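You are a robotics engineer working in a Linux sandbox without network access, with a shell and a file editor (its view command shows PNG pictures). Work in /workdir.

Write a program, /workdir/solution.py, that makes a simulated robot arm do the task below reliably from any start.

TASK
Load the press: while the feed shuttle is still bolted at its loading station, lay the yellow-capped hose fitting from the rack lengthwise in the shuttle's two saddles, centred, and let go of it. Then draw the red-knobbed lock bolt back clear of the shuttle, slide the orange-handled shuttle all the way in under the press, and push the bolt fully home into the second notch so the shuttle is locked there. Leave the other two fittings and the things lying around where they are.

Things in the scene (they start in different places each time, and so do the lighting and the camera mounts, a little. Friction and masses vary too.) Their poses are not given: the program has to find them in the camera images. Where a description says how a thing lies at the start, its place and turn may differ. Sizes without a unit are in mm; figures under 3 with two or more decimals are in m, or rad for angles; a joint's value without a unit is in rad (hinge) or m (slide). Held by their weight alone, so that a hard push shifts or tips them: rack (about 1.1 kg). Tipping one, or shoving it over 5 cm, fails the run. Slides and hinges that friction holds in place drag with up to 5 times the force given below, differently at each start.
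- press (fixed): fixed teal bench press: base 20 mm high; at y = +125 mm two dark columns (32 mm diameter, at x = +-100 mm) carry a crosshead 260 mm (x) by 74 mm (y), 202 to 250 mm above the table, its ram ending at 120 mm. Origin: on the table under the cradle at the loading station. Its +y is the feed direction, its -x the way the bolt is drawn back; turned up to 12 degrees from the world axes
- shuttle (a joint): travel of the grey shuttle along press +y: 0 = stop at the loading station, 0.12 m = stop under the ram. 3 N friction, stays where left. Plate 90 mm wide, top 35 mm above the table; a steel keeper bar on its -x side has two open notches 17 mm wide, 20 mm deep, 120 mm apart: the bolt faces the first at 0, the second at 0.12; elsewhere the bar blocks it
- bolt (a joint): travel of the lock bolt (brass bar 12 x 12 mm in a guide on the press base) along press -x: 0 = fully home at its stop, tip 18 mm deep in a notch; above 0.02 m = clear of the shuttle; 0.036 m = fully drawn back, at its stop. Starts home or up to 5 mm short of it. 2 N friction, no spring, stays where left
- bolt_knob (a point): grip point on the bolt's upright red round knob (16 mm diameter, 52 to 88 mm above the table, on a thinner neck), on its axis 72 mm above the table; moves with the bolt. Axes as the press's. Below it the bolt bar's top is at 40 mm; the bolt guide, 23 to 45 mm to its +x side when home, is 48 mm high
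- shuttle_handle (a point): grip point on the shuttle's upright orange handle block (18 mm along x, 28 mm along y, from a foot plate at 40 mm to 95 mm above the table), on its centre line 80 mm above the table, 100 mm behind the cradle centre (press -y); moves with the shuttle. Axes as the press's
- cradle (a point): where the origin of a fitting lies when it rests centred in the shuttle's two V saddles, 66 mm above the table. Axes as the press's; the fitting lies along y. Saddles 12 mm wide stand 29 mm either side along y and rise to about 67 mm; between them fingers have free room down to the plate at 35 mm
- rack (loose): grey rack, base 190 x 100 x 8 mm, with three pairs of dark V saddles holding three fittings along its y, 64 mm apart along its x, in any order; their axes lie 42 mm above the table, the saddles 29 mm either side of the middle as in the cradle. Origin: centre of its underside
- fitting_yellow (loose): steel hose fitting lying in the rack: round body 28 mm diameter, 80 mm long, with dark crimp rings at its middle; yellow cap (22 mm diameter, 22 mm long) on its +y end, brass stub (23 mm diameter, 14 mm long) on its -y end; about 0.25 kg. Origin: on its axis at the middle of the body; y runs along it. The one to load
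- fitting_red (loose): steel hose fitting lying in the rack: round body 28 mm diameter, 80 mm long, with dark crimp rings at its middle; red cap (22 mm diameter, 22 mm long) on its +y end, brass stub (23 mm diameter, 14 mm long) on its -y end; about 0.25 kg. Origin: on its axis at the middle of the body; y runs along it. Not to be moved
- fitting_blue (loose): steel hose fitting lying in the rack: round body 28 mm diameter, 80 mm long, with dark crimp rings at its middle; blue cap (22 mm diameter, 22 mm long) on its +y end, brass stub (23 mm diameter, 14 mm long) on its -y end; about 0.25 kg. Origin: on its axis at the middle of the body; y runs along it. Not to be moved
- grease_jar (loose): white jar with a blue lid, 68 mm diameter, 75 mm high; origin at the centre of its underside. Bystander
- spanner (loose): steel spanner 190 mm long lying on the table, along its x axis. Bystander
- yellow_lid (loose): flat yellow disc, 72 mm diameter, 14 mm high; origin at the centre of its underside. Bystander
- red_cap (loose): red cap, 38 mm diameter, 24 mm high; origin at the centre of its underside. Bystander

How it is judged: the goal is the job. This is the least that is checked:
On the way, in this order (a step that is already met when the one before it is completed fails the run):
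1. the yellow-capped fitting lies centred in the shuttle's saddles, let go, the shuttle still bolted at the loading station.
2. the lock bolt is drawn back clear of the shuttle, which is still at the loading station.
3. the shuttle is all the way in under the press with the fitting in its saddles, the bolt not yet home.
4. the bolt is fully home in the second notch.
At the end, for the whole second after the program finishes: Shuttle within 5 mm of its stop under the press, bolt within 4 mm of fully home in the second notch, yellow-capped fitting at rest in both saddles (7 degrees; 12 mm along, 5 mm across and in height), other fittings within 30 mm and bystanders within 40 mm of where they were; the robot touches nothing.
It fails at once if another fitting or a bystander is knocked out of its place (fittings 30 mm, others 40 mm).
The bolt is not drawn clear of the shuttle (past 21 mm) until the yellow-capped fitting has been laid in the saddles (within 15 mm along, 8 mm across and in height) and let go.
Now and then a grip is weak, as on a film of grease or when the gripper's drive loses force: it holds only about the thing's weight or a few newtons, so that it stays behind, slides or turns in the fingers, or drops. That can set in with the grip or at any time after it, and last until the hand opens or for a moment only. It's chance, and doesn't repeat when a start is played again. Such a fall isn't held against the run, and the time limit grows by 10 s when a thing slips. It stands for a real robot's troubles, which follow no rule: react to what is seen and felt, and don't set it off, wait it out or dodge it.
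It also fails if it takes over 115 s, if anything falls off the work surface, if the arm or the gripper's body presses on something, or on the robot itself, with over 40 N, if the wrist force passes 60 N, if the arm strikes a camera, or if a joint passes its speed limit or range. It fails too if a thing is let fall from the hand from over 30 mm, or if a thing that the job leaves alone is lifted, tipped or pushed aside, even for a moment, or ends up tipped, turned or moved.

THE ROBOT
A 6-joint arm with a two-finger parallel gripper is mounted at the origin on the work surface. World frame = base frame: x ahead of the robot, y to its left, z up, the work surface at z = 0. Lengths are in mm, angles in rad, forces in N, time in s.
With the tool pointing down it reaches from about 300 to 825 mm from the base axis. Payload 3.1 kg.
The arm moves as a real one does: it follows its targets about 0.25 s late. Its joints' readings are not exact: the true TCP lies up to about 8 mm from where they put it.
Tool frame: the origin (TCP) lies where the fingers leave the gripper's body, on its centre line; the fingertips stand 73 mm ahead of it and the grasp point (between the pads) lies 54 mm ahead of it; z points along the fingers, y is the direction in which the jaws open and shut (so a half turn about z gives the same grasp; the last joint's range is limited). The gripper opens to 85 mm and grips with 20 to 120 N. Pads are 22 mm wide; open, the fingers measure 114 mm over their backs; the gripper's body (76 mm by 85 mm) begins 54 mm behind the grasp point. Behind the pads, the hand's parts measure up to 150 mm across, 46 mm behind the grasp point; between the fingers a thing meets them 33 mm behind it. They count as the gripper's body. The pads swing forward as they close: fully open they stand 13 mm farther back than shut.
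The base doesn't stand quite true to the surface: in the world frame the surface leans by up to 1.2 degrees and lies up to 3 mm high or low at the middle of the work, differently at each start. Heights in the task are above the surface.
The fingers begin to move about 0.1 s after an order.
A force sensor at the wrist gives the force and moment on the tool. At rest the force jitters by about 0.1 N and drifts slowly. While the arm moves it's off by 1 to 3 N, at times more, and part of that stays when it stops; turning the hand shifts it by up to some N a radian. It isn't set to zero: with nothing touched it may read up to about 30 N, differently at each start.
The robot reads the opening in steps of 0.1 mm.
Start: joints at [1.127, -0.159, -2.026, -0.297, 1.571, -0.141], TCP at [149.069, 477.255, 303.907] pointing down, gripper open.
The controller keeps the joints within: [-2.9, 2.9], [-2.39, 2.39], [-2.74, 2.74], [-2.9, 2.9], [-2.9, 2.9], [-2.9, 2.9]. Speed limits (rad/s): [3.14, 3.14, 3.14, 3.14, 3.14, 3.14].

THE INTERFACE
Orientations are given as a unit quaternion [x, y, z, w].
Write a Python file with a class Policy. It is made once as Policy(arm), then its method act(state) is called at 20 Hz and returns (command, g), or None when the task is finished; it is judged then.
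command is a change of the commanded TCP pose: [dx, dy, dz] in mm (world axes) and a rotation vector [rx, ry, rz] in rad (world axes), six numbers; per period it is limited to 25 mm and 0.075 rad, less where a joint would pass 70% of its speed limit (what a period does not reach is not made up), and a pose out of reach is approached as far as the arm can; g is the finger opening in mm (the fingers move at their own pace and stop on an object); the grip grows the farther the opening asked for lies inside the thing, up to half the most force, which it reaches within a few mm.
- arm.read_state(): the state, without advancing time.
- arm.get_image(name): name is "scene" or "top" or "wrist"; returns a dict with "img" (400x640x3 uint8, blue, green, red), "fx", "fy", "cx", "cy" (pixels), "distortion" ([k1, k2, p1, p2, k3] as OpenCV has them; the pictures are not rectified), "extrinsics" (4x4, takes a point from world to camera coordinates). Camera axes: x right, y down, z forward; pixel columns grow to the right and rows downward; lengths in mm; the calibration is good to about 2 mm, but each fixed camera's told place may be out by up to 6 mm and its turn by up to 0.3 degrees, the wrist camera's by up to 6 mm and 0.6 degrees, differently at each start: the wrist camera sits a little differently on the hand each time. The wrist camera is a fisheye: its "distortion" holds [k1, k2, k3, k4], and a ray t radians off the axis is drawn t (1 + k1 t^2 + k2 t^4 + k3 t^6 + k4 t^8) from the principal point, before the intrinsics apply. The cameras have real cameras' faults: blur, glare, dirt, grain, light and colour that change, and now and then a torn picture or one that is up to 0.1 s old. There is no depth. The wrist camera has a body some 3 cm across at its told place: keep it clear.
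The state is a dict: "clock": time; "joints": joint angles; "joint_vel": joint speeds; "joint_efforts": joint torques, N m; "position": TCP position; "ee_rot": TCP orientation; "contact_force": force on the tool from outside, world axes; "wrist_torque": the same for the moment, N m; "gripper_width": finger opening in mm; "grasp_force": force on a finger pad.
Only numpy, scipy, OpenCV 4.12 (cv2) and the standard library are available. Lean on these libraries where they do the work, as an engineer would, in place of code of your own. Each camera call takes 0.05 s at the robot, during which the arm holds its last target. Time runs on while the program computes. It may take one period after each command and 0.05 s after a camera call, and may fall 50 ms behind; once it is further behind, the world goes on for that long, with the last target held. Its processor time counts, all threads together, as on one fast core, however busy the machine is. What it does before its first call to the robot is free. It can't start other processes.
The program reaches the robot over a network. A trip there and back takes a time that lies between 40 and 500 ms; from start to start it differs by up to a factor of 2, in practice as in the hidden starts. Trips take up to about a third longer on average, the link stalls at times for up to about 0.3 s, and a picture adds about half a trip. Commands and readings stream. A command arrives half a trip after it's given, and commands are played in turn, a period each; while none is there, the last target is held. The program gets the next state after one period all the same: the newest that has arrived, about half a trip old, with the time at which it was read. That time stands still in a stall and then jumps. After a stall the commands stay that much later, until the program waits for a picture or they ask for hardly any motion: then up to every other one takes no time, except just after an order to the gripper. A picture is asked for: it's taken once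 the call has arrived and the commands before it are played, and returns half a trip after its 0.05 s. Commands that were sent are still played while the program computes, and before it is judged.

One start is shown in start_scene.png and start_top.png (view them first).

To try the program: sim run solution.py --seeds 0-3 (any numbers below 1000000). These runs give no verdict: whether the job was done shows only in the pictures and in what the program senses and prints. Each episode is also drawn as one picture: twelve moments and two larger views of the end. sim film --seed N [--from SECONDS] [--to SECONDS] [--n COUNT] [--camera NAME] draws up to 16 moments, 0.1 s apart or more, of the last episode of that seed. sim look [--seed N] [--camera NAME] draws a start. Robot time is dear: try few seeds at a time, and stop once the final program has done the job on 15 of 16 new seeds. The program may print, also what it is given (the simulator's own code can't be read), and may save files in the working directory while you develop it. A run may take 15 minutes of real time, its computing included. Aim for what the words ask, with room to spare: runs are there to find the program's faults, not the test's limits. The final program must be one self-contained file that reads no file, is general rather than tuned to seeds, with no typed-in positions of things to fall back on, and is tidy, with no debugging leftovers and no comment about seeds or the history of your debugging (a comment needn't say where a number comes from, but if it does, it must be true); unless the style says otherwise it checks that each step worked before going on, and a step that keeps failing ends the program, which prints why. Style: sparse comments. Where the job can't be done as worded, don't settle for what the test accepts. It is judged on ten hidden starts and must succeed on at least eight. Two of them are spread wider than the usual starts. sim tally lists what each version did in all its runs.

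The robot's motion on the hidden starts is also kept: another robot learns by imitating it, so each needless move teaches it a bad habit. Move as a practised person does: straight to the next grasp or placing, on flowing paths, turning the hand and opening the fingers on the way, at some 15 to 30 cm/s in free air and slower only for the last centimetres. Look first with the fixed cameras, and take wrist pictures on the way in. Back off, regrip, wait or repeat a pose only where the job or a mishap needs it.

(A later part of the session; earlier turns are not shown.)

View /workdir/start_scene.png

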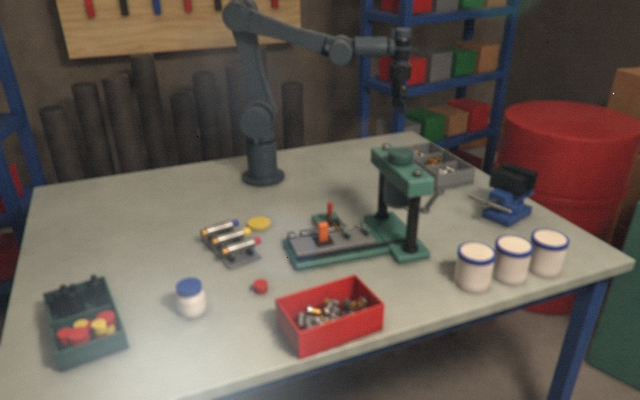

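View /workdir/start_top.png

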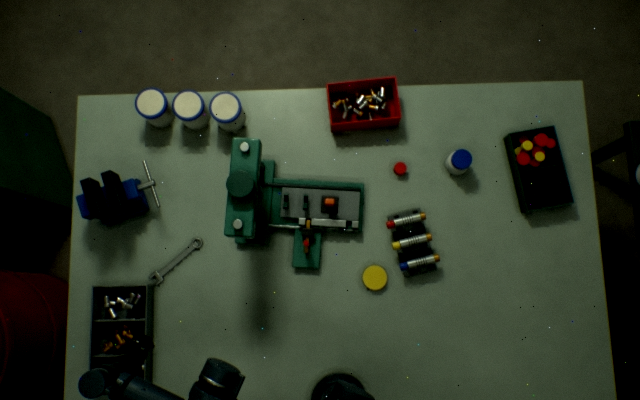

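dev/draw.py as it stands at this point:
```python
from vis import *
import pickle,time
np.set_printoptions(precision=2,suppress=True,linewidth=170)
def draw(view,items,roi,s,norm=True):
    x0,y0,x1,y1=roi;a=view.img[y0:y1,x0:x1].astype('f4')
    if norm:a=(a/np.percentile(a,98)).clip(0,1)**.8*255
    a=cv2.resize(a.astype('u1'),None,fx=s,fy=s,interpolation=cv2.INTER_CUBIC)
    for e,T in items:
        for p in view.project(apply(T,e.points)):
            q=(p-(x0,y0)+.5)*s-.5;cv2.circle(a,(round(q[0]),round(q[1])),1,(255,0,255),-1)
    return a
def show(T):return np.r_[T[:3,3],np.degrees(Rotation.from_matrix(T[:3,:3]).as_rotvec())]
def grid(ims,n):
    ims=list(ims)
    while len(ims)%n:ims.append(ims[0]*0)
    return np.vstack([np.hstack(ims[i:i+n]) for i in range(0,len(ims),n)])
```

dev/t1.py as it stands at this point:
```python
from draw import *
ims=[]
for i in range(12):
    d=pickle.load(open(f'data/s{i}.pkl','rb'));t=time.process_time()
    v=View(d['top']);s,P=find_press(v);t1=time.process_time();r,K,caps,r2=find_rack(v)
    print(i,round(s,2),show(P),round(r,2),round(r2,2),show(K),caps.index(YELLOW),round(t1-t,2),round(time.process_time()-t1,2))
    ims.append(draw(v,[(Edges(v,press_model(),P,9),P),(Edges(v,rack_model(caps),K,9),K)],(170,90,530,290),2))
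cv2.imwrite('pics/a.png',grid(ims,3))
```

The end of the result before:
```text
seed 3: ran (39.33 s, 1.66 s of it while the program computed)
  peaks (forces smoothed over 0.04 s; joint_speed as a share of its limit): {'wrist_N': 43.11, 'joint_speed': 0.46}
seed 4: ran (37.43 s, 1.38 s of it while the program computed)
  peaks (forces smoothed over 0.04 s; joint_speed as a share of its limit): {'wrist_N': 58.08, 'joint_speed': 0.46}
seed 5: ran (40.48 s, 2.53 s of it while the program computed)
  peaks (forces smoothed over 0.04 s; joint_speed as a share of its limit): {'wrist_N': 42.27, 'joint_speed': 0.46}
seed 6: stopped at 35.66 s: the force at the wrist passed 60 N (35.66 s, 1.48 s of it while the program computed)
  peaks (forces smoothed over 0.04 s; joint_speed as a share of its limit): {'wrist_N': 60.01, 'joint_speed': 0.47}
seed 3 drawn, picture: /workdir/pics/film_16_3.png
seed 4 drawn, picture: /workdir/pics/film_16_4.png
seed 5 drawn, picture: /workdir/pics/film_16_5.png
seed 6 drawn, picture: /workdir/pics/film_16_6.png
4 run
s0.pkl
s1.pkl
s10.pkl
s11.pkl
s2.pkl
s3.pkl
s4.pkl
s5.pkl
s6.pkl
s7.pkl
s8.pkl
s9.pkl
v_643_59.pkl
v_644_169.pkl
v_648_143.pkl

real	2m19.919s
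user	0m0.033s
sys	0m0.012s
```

```bash
cd /workdir; mv data/v_648_143.pkl data/v3.pkl; mv data/v_643_59.pkl data/v4.pkl; mv data/v_644_169.pkl data/v5.pkl; python3 -c "import matplotlib; print(matplotlib.__version__)"; cat >> dev/draw.py <<'E'
def plot(t,series,fn,W=1800,H=230):
    out=[]
    for name,a in series:
        a=np.asarray(a,float).reshape(len(t),-1);im=np.full((H,W,3),255,'u1');lo,hi=a.min(),a.max()+1e-6
        fy=lambda v:(H-12-(v-lo)/(hi-lo)*(H-24));fx=lambda v:50+(v-t[0])/(t[-1]-t[0])*(W-60)
        st=10**np.floor(np.log10((hi-lo)/2.));st*=1 if (hi-lo)/st<9 else 2
        for v in np.arange(np.ceil(lo/st)*st,hi,st):
            cv2.line(im,(50,int(fy(v))),(W,int(fy(v))),(215,)*3);cv2.putText(im,f'{v:.3g}',(2,int(fy(v))+4),0,.4,(0,0,0))
        for v in np.arange(np.ceil(t[0]),t[-1]):
            cv2.line(im,(int(fx(v)),0),(int(fx(v)),H),(215,)*3);cv2.putText(im,f'{v:.0f}',(int(fx(v)),H-2),0,.4,(0,0,0))
        for k in range(a.shape[1]):cv2.polylines(im,[np.c_[fx(t),fy(a[:,k])].astype('i4')],False,[(0,0,220),(0,150,0),(220,0,0),(200,0,200),(0,150,200),(0,0,0)][k],1,16)
        cv2.putText(im,name,(60,16),0,.6,(0,0,0));im[-1]=0;out.append(im)
    cv2.imwrite(fn,np.vstack(out))
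E
cat > dev/t2.py <<'E'
from draw import *
shots,log,P,K,caps=pickle.load(open('data/v4.pkl','rb'))
g=lambda k:np.array([l[0][k] for l in log]);t=g('clock');c=np.array([l[1] for l in log])
re=(Rotation.from_quat(g('ee_rot'))*Rotation.from_quat([l[2] for l in log]).inv()).as_rotvec()
plot(t,[('pos',g('position')),('err',(g('position')-c).clip(-12,12)),('rot',np.degrees(re).clip(-1.5,1.5)),('F',(g('contact_force')-g('contact_force')[0]).clip(-8,8)),('w',np.c_[g('gripper_width'),g('grasp_force')]),('eff',g('joint_efforts'))],'pics/a.png')
for i in range(len(t)-105,len(t),2):print(round(t[i],2),c[i],g('position')[i],g('contact_force')[i])
cv2.imwrite('pics/b.png',grid([draw(View(s),[],(0,0,640,400),1) for k,s in shots.items() if k!='top'],3));print(list(shots))
E
python3 dev/t2.py
```

View /workdir/pics/a.png

View /workdir/pics/b.png

```text
30.29 [614.26 -98.08 121.6 ] [615.03 -98.23 126.72] [-4.4   0.15 -2.31]
30.39 [614.26 -98.08 120.8 ] [615.17 -98.27 126.09] [-4.24  0.1  -2.59]
30.49 [614.26 -98.08 120.  ] [615.31 -98.31 125.45] [-4.1   0.41 -2.21]
30.58 [614.26 -98.08 119.2 ] [615.44 -98.35 124.87] [-4.28  0.09 -2.15]
30.69 [614.26 -98.08 118.4 ] [615.57 -98.39 124.17] [-4.18  0.15 -2.03]
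30.78 [614.26 -98.08 117.6 ] [615.02 -98.23 122.78] [-4.63 -0.21 -1.59]
30.9 [614.26 -98.08 116.8 ] [614.68 -98.13 121.44] [-4.45 -0.18 -2.09]
30.99 [614.26 -98.08 116.  ] [614.52 -98.09 120.52] [-4.51  0.11 -2.51]
31.08 [614.26 -98.08 115.2 ] [614.43 -98.08 119.75] [-4.13  0.   -2.46]
31.18 [614.26 -98.08 114.4 ] [614.36 -98.06 118.88] [-4.33 -0.15 -1.93]
31.28 [614.26 -98.08 113.6 ] [614.32 -98.03 118.04] [-4.3  -0.28 -2.07]
31.39 [614.26 -98.08 112.8 ] [614.3  -98.03 117.07] [-4.43 -0.18 -2.14]
31.5 [614.26 -98.08 112.  ] [614.29 -98.02 116.19] [-4.3  -0.01 -2.08]
31.57 [614.26 -98.08 111.2 ] [614.28 -98.03 115.66] [-4.37 -0.16 -2.22]
31.69 [614.26 -98.08 110.4 ] [614.28 -98.02 114.65] [-4.45 -0.07 -1.83]
31.78 [614.26 -98.08 109.6 ] [614.28 -98.03 113.91] [-4.42  0.01 -2.23]
31.89 [614.26 -98.08 108.8 ] [614.27 -98.02 113.05] [-4.27  0.   -2.51]
31.99 [614.26 -98.08 108.  ] [614.27 -98.02 112.24] [-4.06 -0.47 -1.98]
32.09 [614.26 -98.08 107.2 ] [614.27 -98.03 111.44] [-4.42 -0.21 -1.98]
32.18 [614.26 -98.08 106.4 ] [614.27 -98.03 110.7 ] [-4.18  0.03 -2.22]
32.29 [614.26 -98.08 105.6 ] [614.27 -98.03 109.84] [-4.3  -0.19 -2.31]
32.38 [614.26 -98.08 104.8 ] [614.27 -98.02 109.11] [-4.43 -0.05 -2.29]
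32.49 [614.26 -98.08 104.  ] [614.44 -98.06 108.85] [-9.73  1.17  3.29]
32.58 [614.26 -98.08 103.6 ] [614.56 -98.07 108.75] [-16.54   2.77  10.6 ]
32.69 [614.26 -98.08 103.6 ] [614.61 -98.05 108.66] [-22.65   3.8   17.51]
32.79 [614.26 -98.08 103.6 ] [614.67 -98.04 108.58] [-28.78   4.95  24.05]
32.88 [614.26 -98.08 103.6 ] [614.73 -98.04 108.51] [-34.56   5.74  29.87]
32.99 [614.26 -98.08 103.6 ] [614.78 -98.02 108.44] [-39.99   6.63  35.24]
33.08 [614.26 -98.08 103.6 ] [614.8  -98.02 108.41] [-42.36   6.95  37.58]
33.19 [614.26 -98.08 103.6 ] [614.8  -98.02 108.39] [-43.72   7.29  38.76]
33.29 [614.26 -98.08 103.63] [614.81 -98.02 108.39] [-44.25   7.3   39.46]
33.8 [614.26 -98.08 103.88] [614.81 -98.01 108.39] [-44.84   7.49  39.82]
33.84 [614.26 -98.08 104.36] [614.81 -98.01 108.38] [-44.72   7.46  39.73]
33.84 [614.26 -98.08 105.07] [614.81 -98.01 108.38] [-44.72   7.46  39.73]
34.1 [614.26 -98.08 106.  ] [614.81 -98.01 108.38] [-44.76   7.36  39.7 ]
34.2 [614.26 -98.08 107.11] [614.81 -98.02 108.37] [-44.78   7.43  39.8 ]
34.3 [614.26 -98.08 108.38] [614.81 -98.02 108.38] [-44.86   7.31  39.81]
34.41 [614.26 -98.08 109.77] [614.81 -98.01 108.39] [-44.87   7.31  39.74]
34.5 [614.26 -98.08 111.27] [614.81 -98.02 108.38] [-44.69   7.41  39.84]
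34.6 [614.26 -98.08 112.82] [614.81 -98.02 108.39] [-44.75   7.35  39.79]
34.7 [614.26 -98.08 114.38] [614.81 -98.01 108.38] [-44.72   7.33  39.85]
34.8 [614.26 -98.08 115.93] [614.77 -98.01 108.42] [-42.31   7.1   36.96]
34.9 [614.26 -98.08 117.43] [614.67 -98.   108.53] [-31.62   4.35  28.07]
35.01 [614.26 -98.08 118.82] [614.5  -98.   108.65] [-19.55   2.23  18.36]
35.09 [614.26 -98.08 120.09] [614.33 -98.   108.73] [-10.49   0.73  10.88]
35.2 [614.26 -98.08 121.2 ] [614.06 -97.99 108.85] [-0.4  -1.13  1.87]
35.29 [614.26 -98.08 122.13] [613.23 -97.76 108.89] [-2.22 -0.63 -0.38]
35.41 [614.26 -98.08 122.84] [612.27 -97.47 109.83] [-5.04 -0.05 -2.76]
35.5 [614.26 -98.08 123.32] [612.27 -97.44 112.2 ] [-4.13  0.28 -1.99]
35.6 [614.26 -98.08 123.57] [612.68 -97.57 114.83] [-3.89  0.07 -2.28]
35.7 [614.26 -98.08 123.6 ] [613.45 -97.8  117.65] [-4.17 -0.04 -2.47]
35.78 [614.26 -98.08 123.6 ] [613.72 -97.87 119.08] [-3.82  0.4  -2.3 ]
35.9 [614.26 -98.08 123.6 ] [613.99 -97.95 120.89] [-3.97 -0.14 -2.07]
['top', 'start', 'rack_moving', 'rack215', 'rack160', 'rackturn0', 'rackturn1', 'rackturn2', 'press-130', 'press-50', 'press0', 'top2', 'scene2', 'pressknob', 'presstouch0', 'presstouch1']
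Traceback (most recent call last):
  File "<string>", line 1, in <module>
    import matplotlib; print(matplotlib.__version__)
    ^^^^^^^^^^^^^^^^^
ModuleNotFoundError: No module named 'matplotlib'
```

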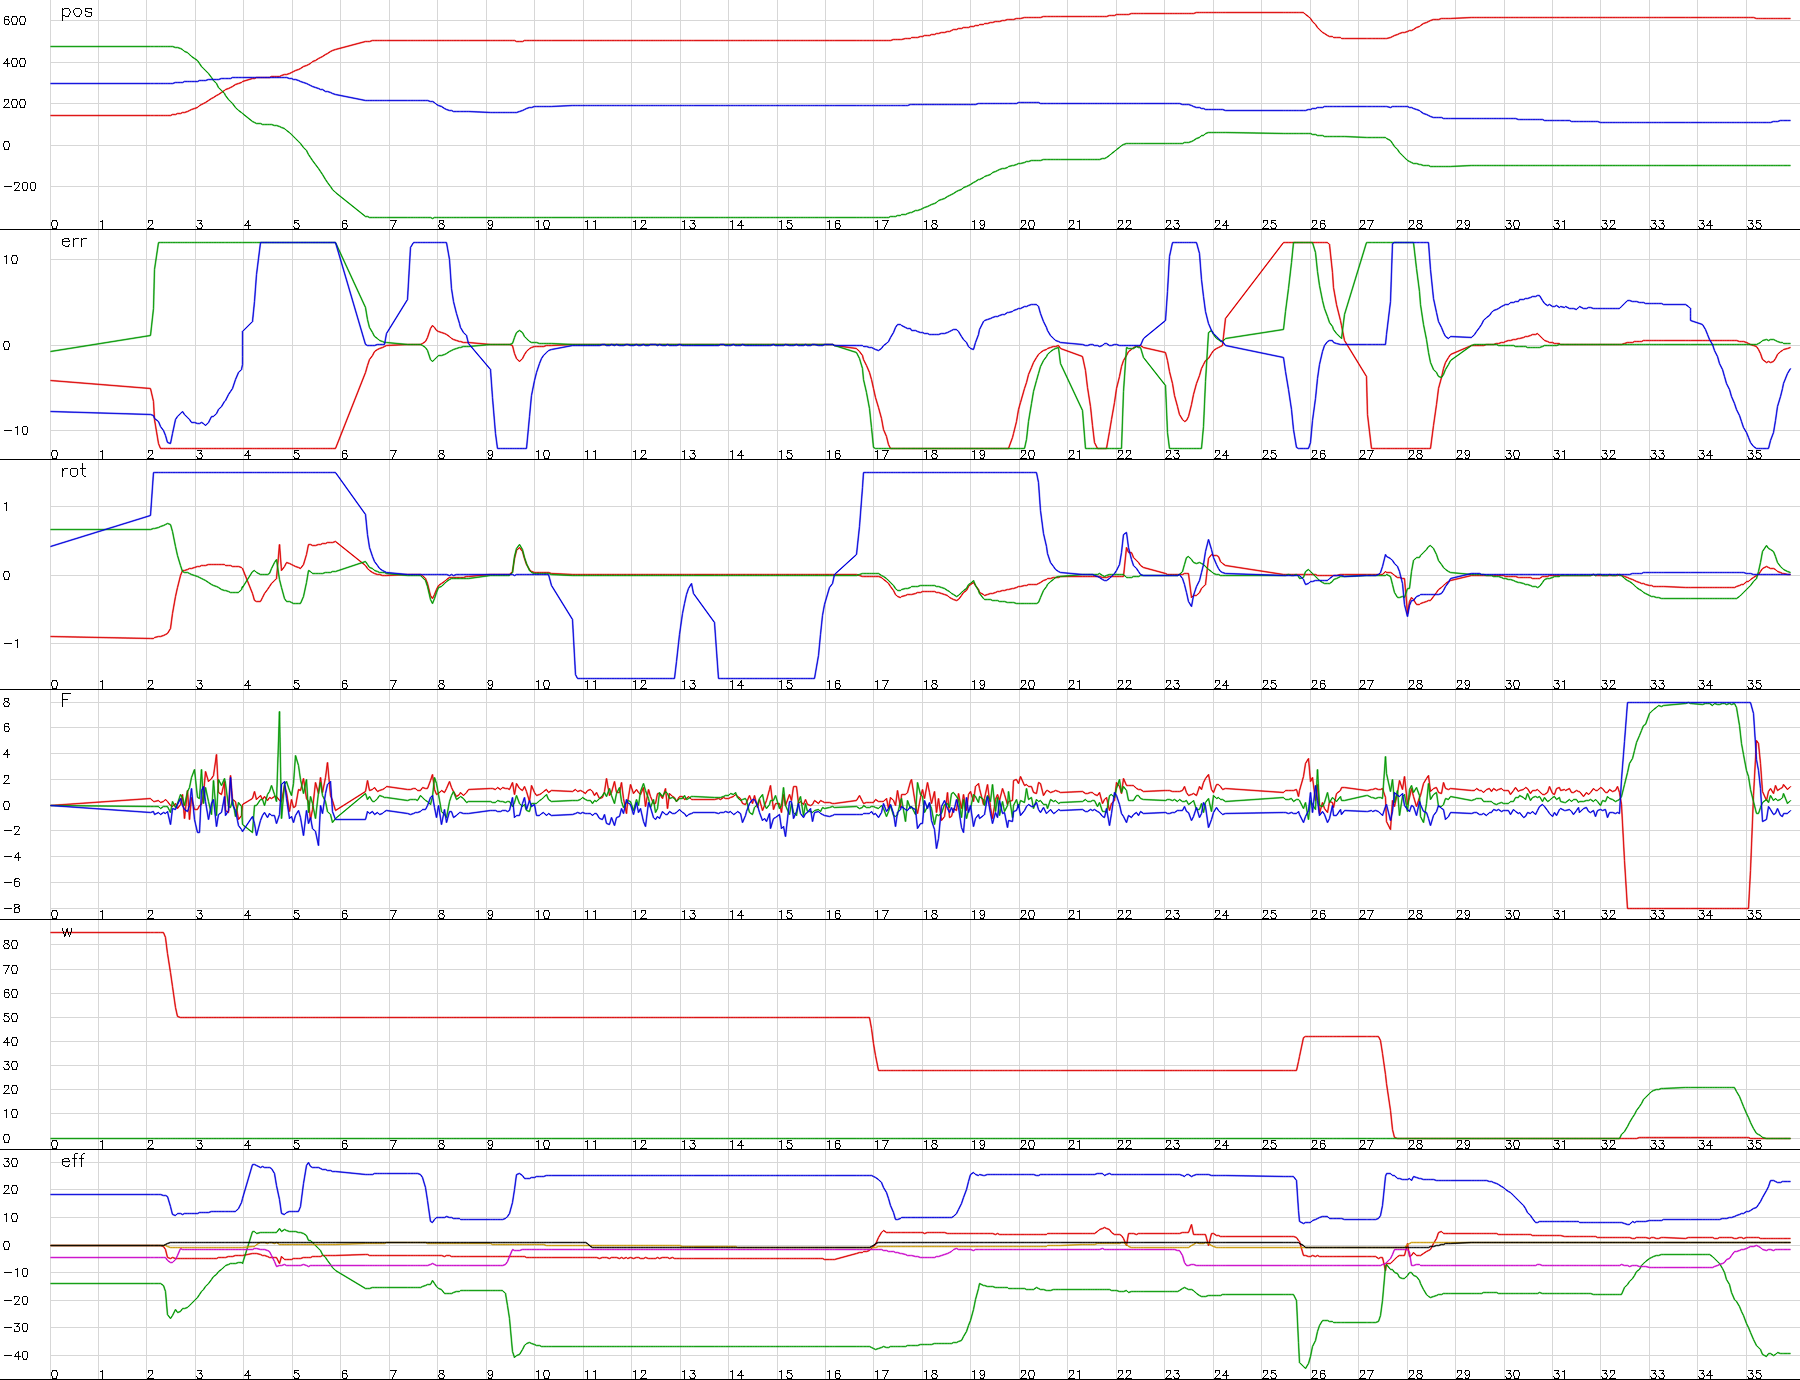

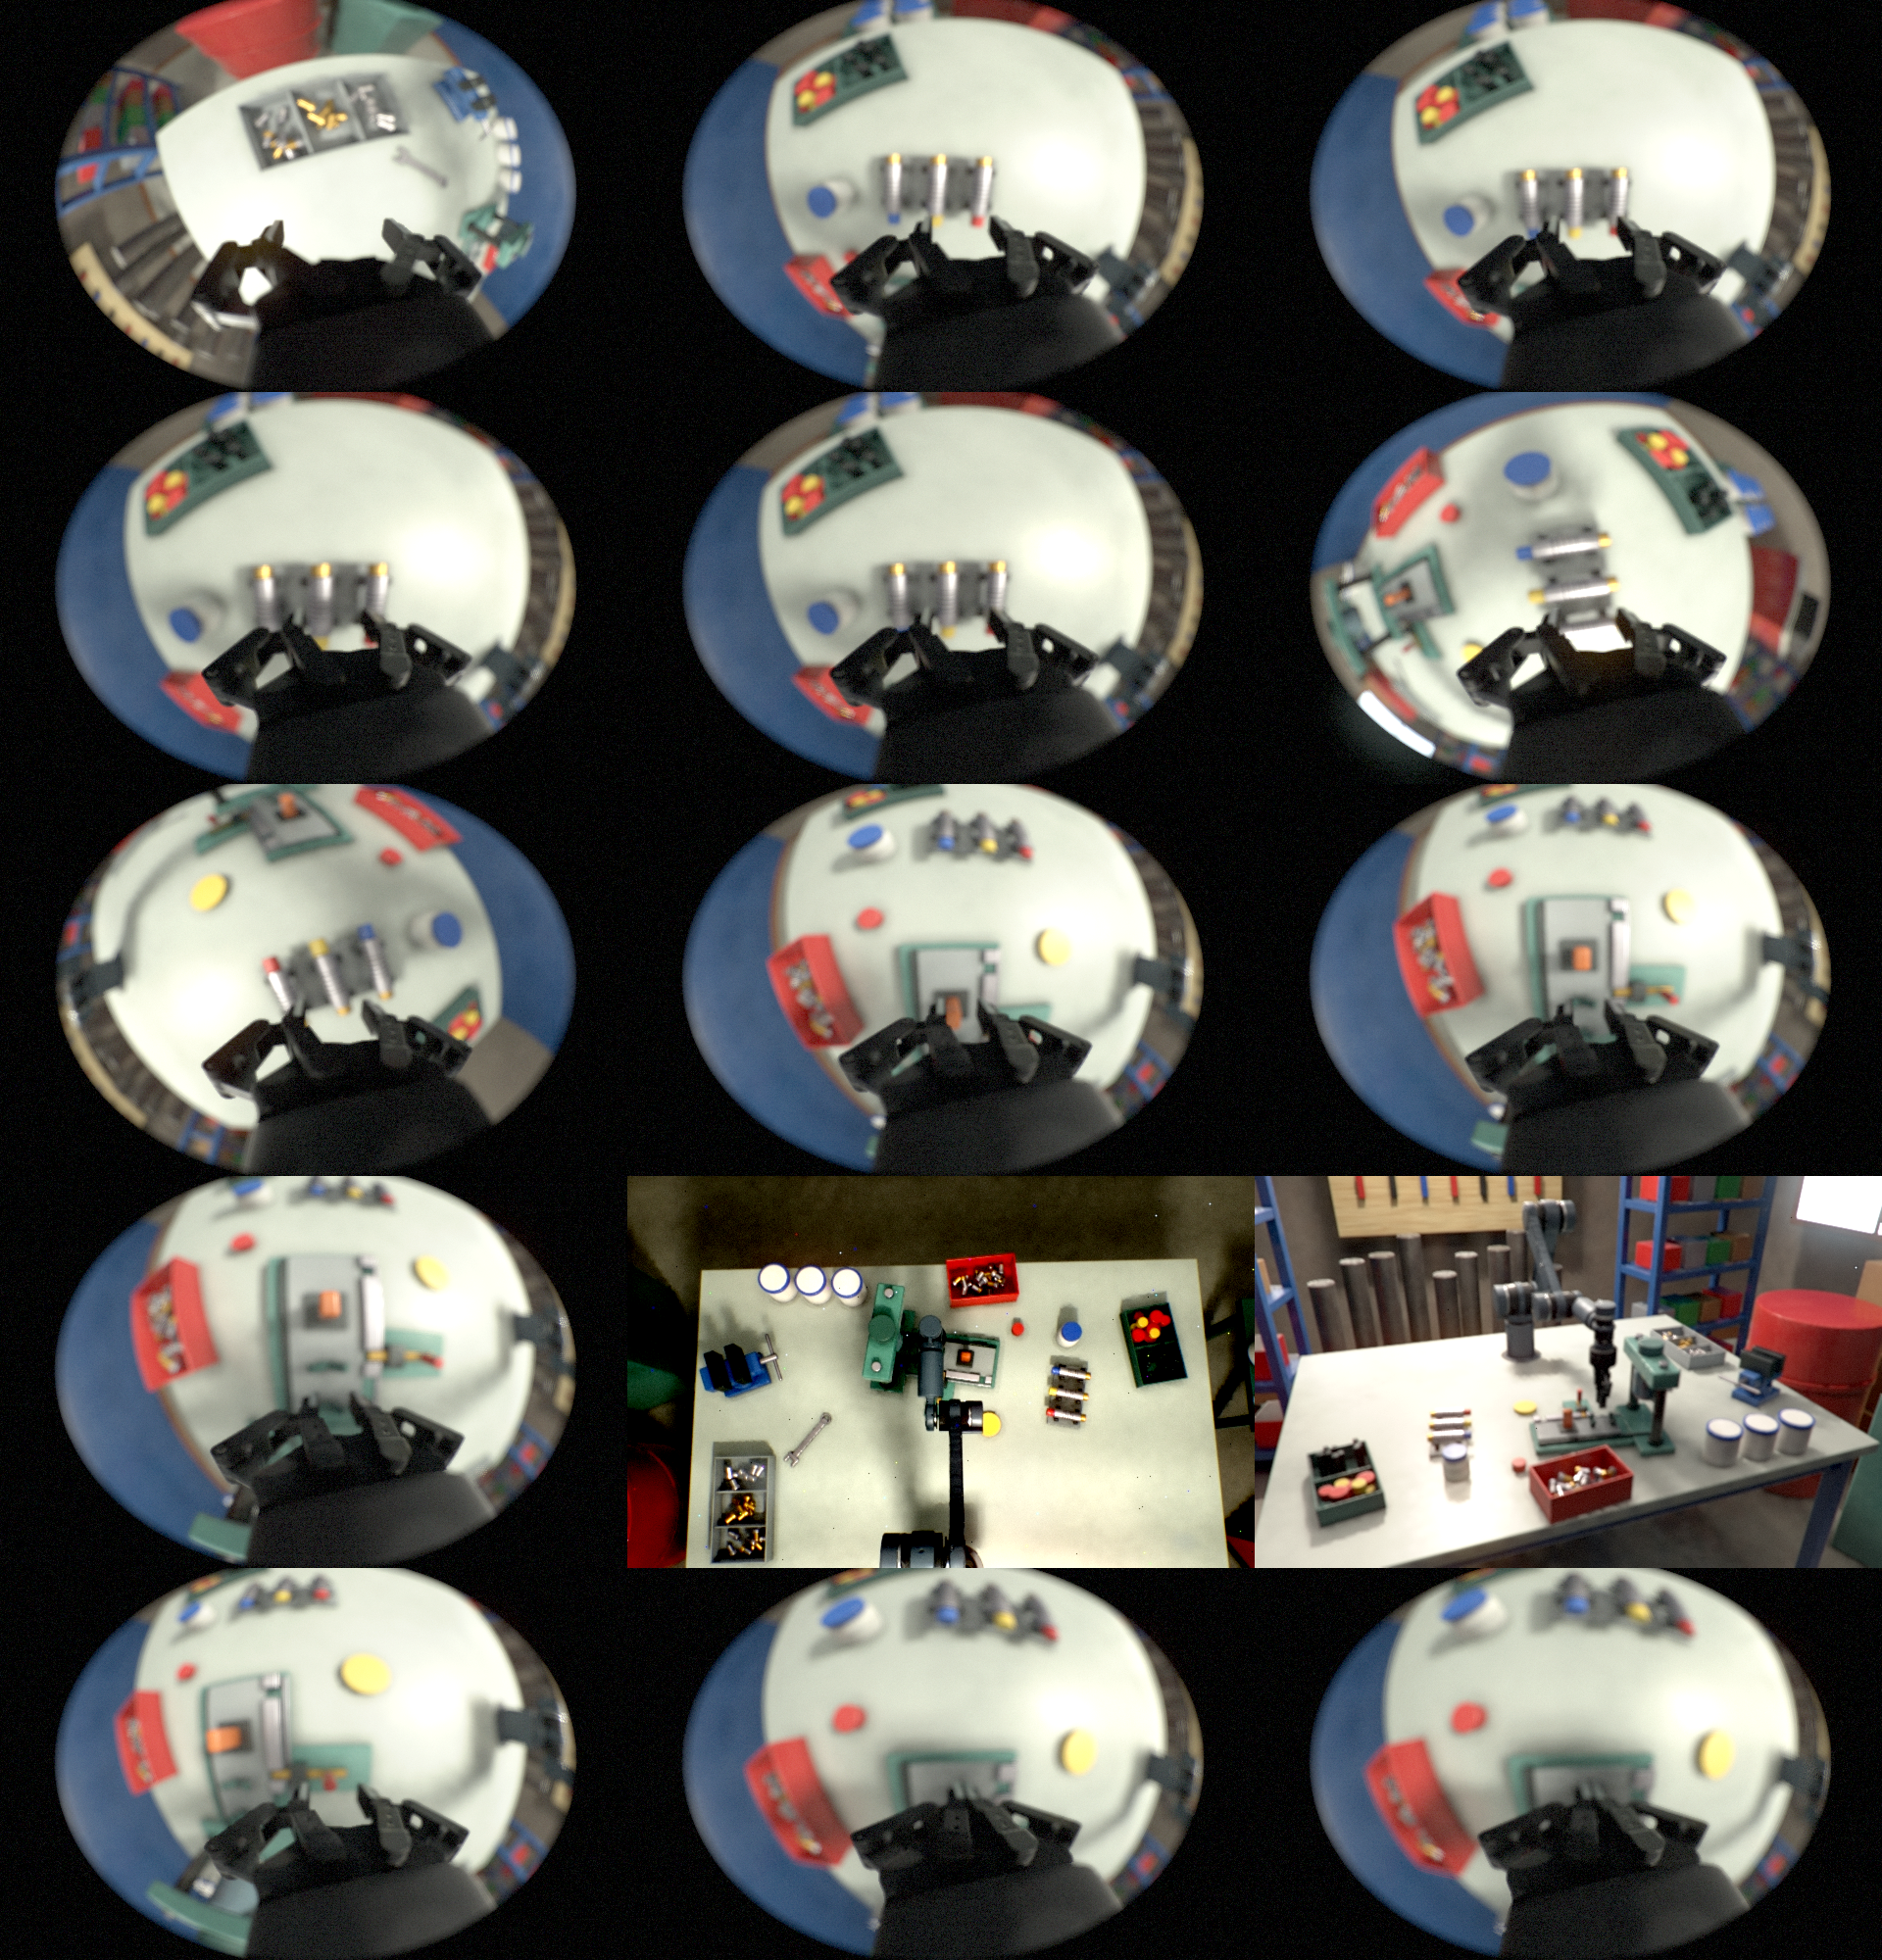

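```bash
cd /workdir; cat >> dev/draw.py <<'E'
d0=pickle.load(open('data/v4.pkl','rb'))[0]['rackturn1']
def toolT(st):
    H=np.eye(4);H[:3,:3]=Rotation.from_quat(st['ee_rot']).as_matrix();H[:3,3]=st['position'];return H
d0=pickle.load(open('data/s0.pkl','rb'));MOUNT=np.linalg.inv(toolT(d0['st']))@np.linalg.inv(d0['wrist']['extrinsics'])
def hand(w):
    h=w/2
    return [box((-45,42),(-70,70),(-120,3),DARK)]+[b for s in(1,-1) for b in(box((-15,14),sorted((s*(h-3),s*(h+16))),(0,76),DARK),box((-22,23),sorted((s*(h-6),s*(h+48))),(-20,38),DARK))]
def wview(c,off=(0,0,0)):
    v=View(c);H=np.linalg.inv(v.extrinsics)@np.linalg.inv(MOUNT);v.H=H
    v.extrinsics=np.linalg.inv(H@pose(off[:3])@MOUNT@pose((0,0,0),off[3:] if len(off)>3 else (0,0,0)));Hi=np.linalg.inv(H);eye=apply(Hi,v.eye)
    v.hidden=lambda p:cast(hand(c['st']['gripper_width']),eye,unit(apply(Hi,p)-eye))[1]>=0
    return v
def track(v,solids,T):
    e=Edges(v,solids,T,7);r=np.arange(-21,22,3)
    _,T=best_of(e,around(T,r,r,(-10,0,10)),2)
    e=Edges(v,solids,T,4);T=refine([e],T,(20,20,20,.015,.015,.03));return e,T
E
cat > dev/t3.py <<'E'
from draw import *
ims=[]
for i in (3,4,5):
    shots,log,P,K,caps=pickle.load(open(f'data/v{i}.pkl','rb'));print(i,show(P),show(K),'touch',shots['presstouch1']['st']['position'])
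    for k,c in shots.items():
        if k[:4] not in('rack','pres'):continue
        t=time.process_time();v=wview(c);e,T=track(v,*((rack_model(caps),K) if k[0]=='r' else (press_model(),P)))
        print(f'{k:12s}',show(T),e.scores([T]),len(e.points),round(time.process_time()-t,2))
        if k in('rack215','press0','pressknob'):ims.append(draw(v,[(e,T)],{'r':(230,90,430,270)}.get(k[0],(255,70,455,250) if k=='press0' else (190,90,390,270)),3.4))
cv2.imwrite('pics/a.png',grid(ims,3))
E
OMP_NUM_THREADS=1 python3 dev/t3.py
```

View /workdir/pics/a.png

```text
3 [647.8  142.87   0.97   0.01  -0.63   1.65] [ 528.37 -242.96   -0.08   -0.01    0.01  -11.66] touch [654.   -16.82 105.78]
rack_moving  [ 531.75 -233.84   -7.47    0.16    0.39  -11.63] [0.39] 300 0.09
rack215      [ 532.71 -231.88  -14.77    0.24    0.1   -11.22] [0.38] 226 0.08
rack160      [ 531.12 -231.27  -12.55    0.38   -0.47   -9.99] [0.38] 207 0.08
rackturn0    [ 527.79 -232.69   -9.34    0.18   -0.09  -10.25] [0.38] 229 0.08
rackturn1    [ 527.63 -231.7    -6.16    0.21    0.47  -11.07] [0.42] 248 0.08
rackturn2    [ 529.32 -234.64   -2.35    0.28    0.38  -10.98] [0.42] 291 0.08
press-130    [646.43 148.24   2.17   0.05  -0.59   2.13] [0.35] 83 0.13
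press-50     [645.6  152.18   3.45   0.14  -1.17   1.87] [0.42] 274 0.14
press0       [645.1  150.42  -0.38  -0.35  -0.28   1.61] [0.38] 410 0.15
pressknob    [647.46 151.53  -3.55  -0.09  -0.17   1.41] [0.33] 326 0.14
presstouch0  [645.72 153.91 -14.22   0.08  -0.57   1.38] [0.34] 74 0.11
presstouch1  [647.31 155.47 -15.56   0.07  -0.59   1.93] [0.31] 68 0.11
4 [642.94  59.33   0.74   0.04   0.03 -10.33] [ 504.66 -348.62   -0.04    0.      0.02  -11.43] touch [614.8  -98.02 108.38]
rack_moving  [ 516.67 -346.36    2.51    0.19    0.54  -10.24] [0.31] 321 0.08
rack215      [ 515.99 -345.59    1.47    0.38    0.37  -10.27] [0.34] 255 0.07
rack160      [ 515.81 -346.44    1.98   -0.     -0.1   -10.11] [0.32] 214 0.07
rackturn0    [ 515.92 -345.9     1.78    0.22    0.4    -9.85] [0.34] 237 0.07
rackturn1    [ 513.39 -345.24   -8.41   -0.3     0.52   -9.38] [0.36] 270 0.07
rackturn2    [ 515.86 -343.19   -3.38   -0.19    0.2    -9.  ] [0.35] 284 0.08
press-130    [646.59  64.28   1.33   0.08   0.08  -9.77] [0.4] 118 0.11
press-50     [644.89  65.5    1.91   0.4    0.43  -9.03] [0.43] 303 0.13
press0       [645.63  62.29  -0.17   0.28   0.32  -9.46] [0.39] 417 0.15
pressknob    [646.61  64.28  -6.02   0.47   0.19 -10.31] [0.36] 321 0.14
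presstouch0  [647.07  67.86 -10.88   0.14  -0.09  -9.08] [0.36] 75 0.11
presstouch1  [649.11  66.31 -14.59   0.25   0.1  -10.34] [0.36] 70 0.11
5 [644.23 169.25  -3.19   0.93   0.01   1.77] [ 552.12 -258.18   -0.09   -0.      0.02    6.82] touch [651.19   9.44 104.62]
rack_moving  [ 553.45 -257.73  -10.47    0.12    0.1     6.83] [0.39] 326 0.09
rack215      [ 553.96 -255.62  -16.88    0.1     0.53    6.53] [0.39] 256 0.08
rack160      [ 556.11 -256.14  -13.14    0.13    0.32    6.36] [0.39] 213 0.08
rackturn0    [ 555.03 -256.59  -16.98    0.26    0.34    7.05] [0.42] 234 0.08
rackturn1    [ 557.41 -254.48  -14.06    0.26    0.39    6.97] [0.42] 283 0.08
rackturn2    [ 558.81 -249.16  -12.1     0.36    0.15    8.09] [0.45] 308 0.08
press-130    [639.   166.96   4.19   0.9   -0.02   2.44] [0.38] 119 0.12
press-50     [639.79 170.16  -3.31   0.92  -0.26   1.54] [0.43] 306 0.13
press0       [640.63 169.19  -7.02   0.48  -0.71   1.56] [0.38] 419 0.12
pressknob    [639.66 170.32  -8.1    0.63   0.68   1.88] [0.35] 384 0.11
presstouch0  [640.69 172.02  -8.37   1.01  -0.07   1.75] [0.34] 83 0.08
presstouch1  [643.2  173.47 -13.07   0.93   0.03   1.29] [0.36] 73 0.08
```

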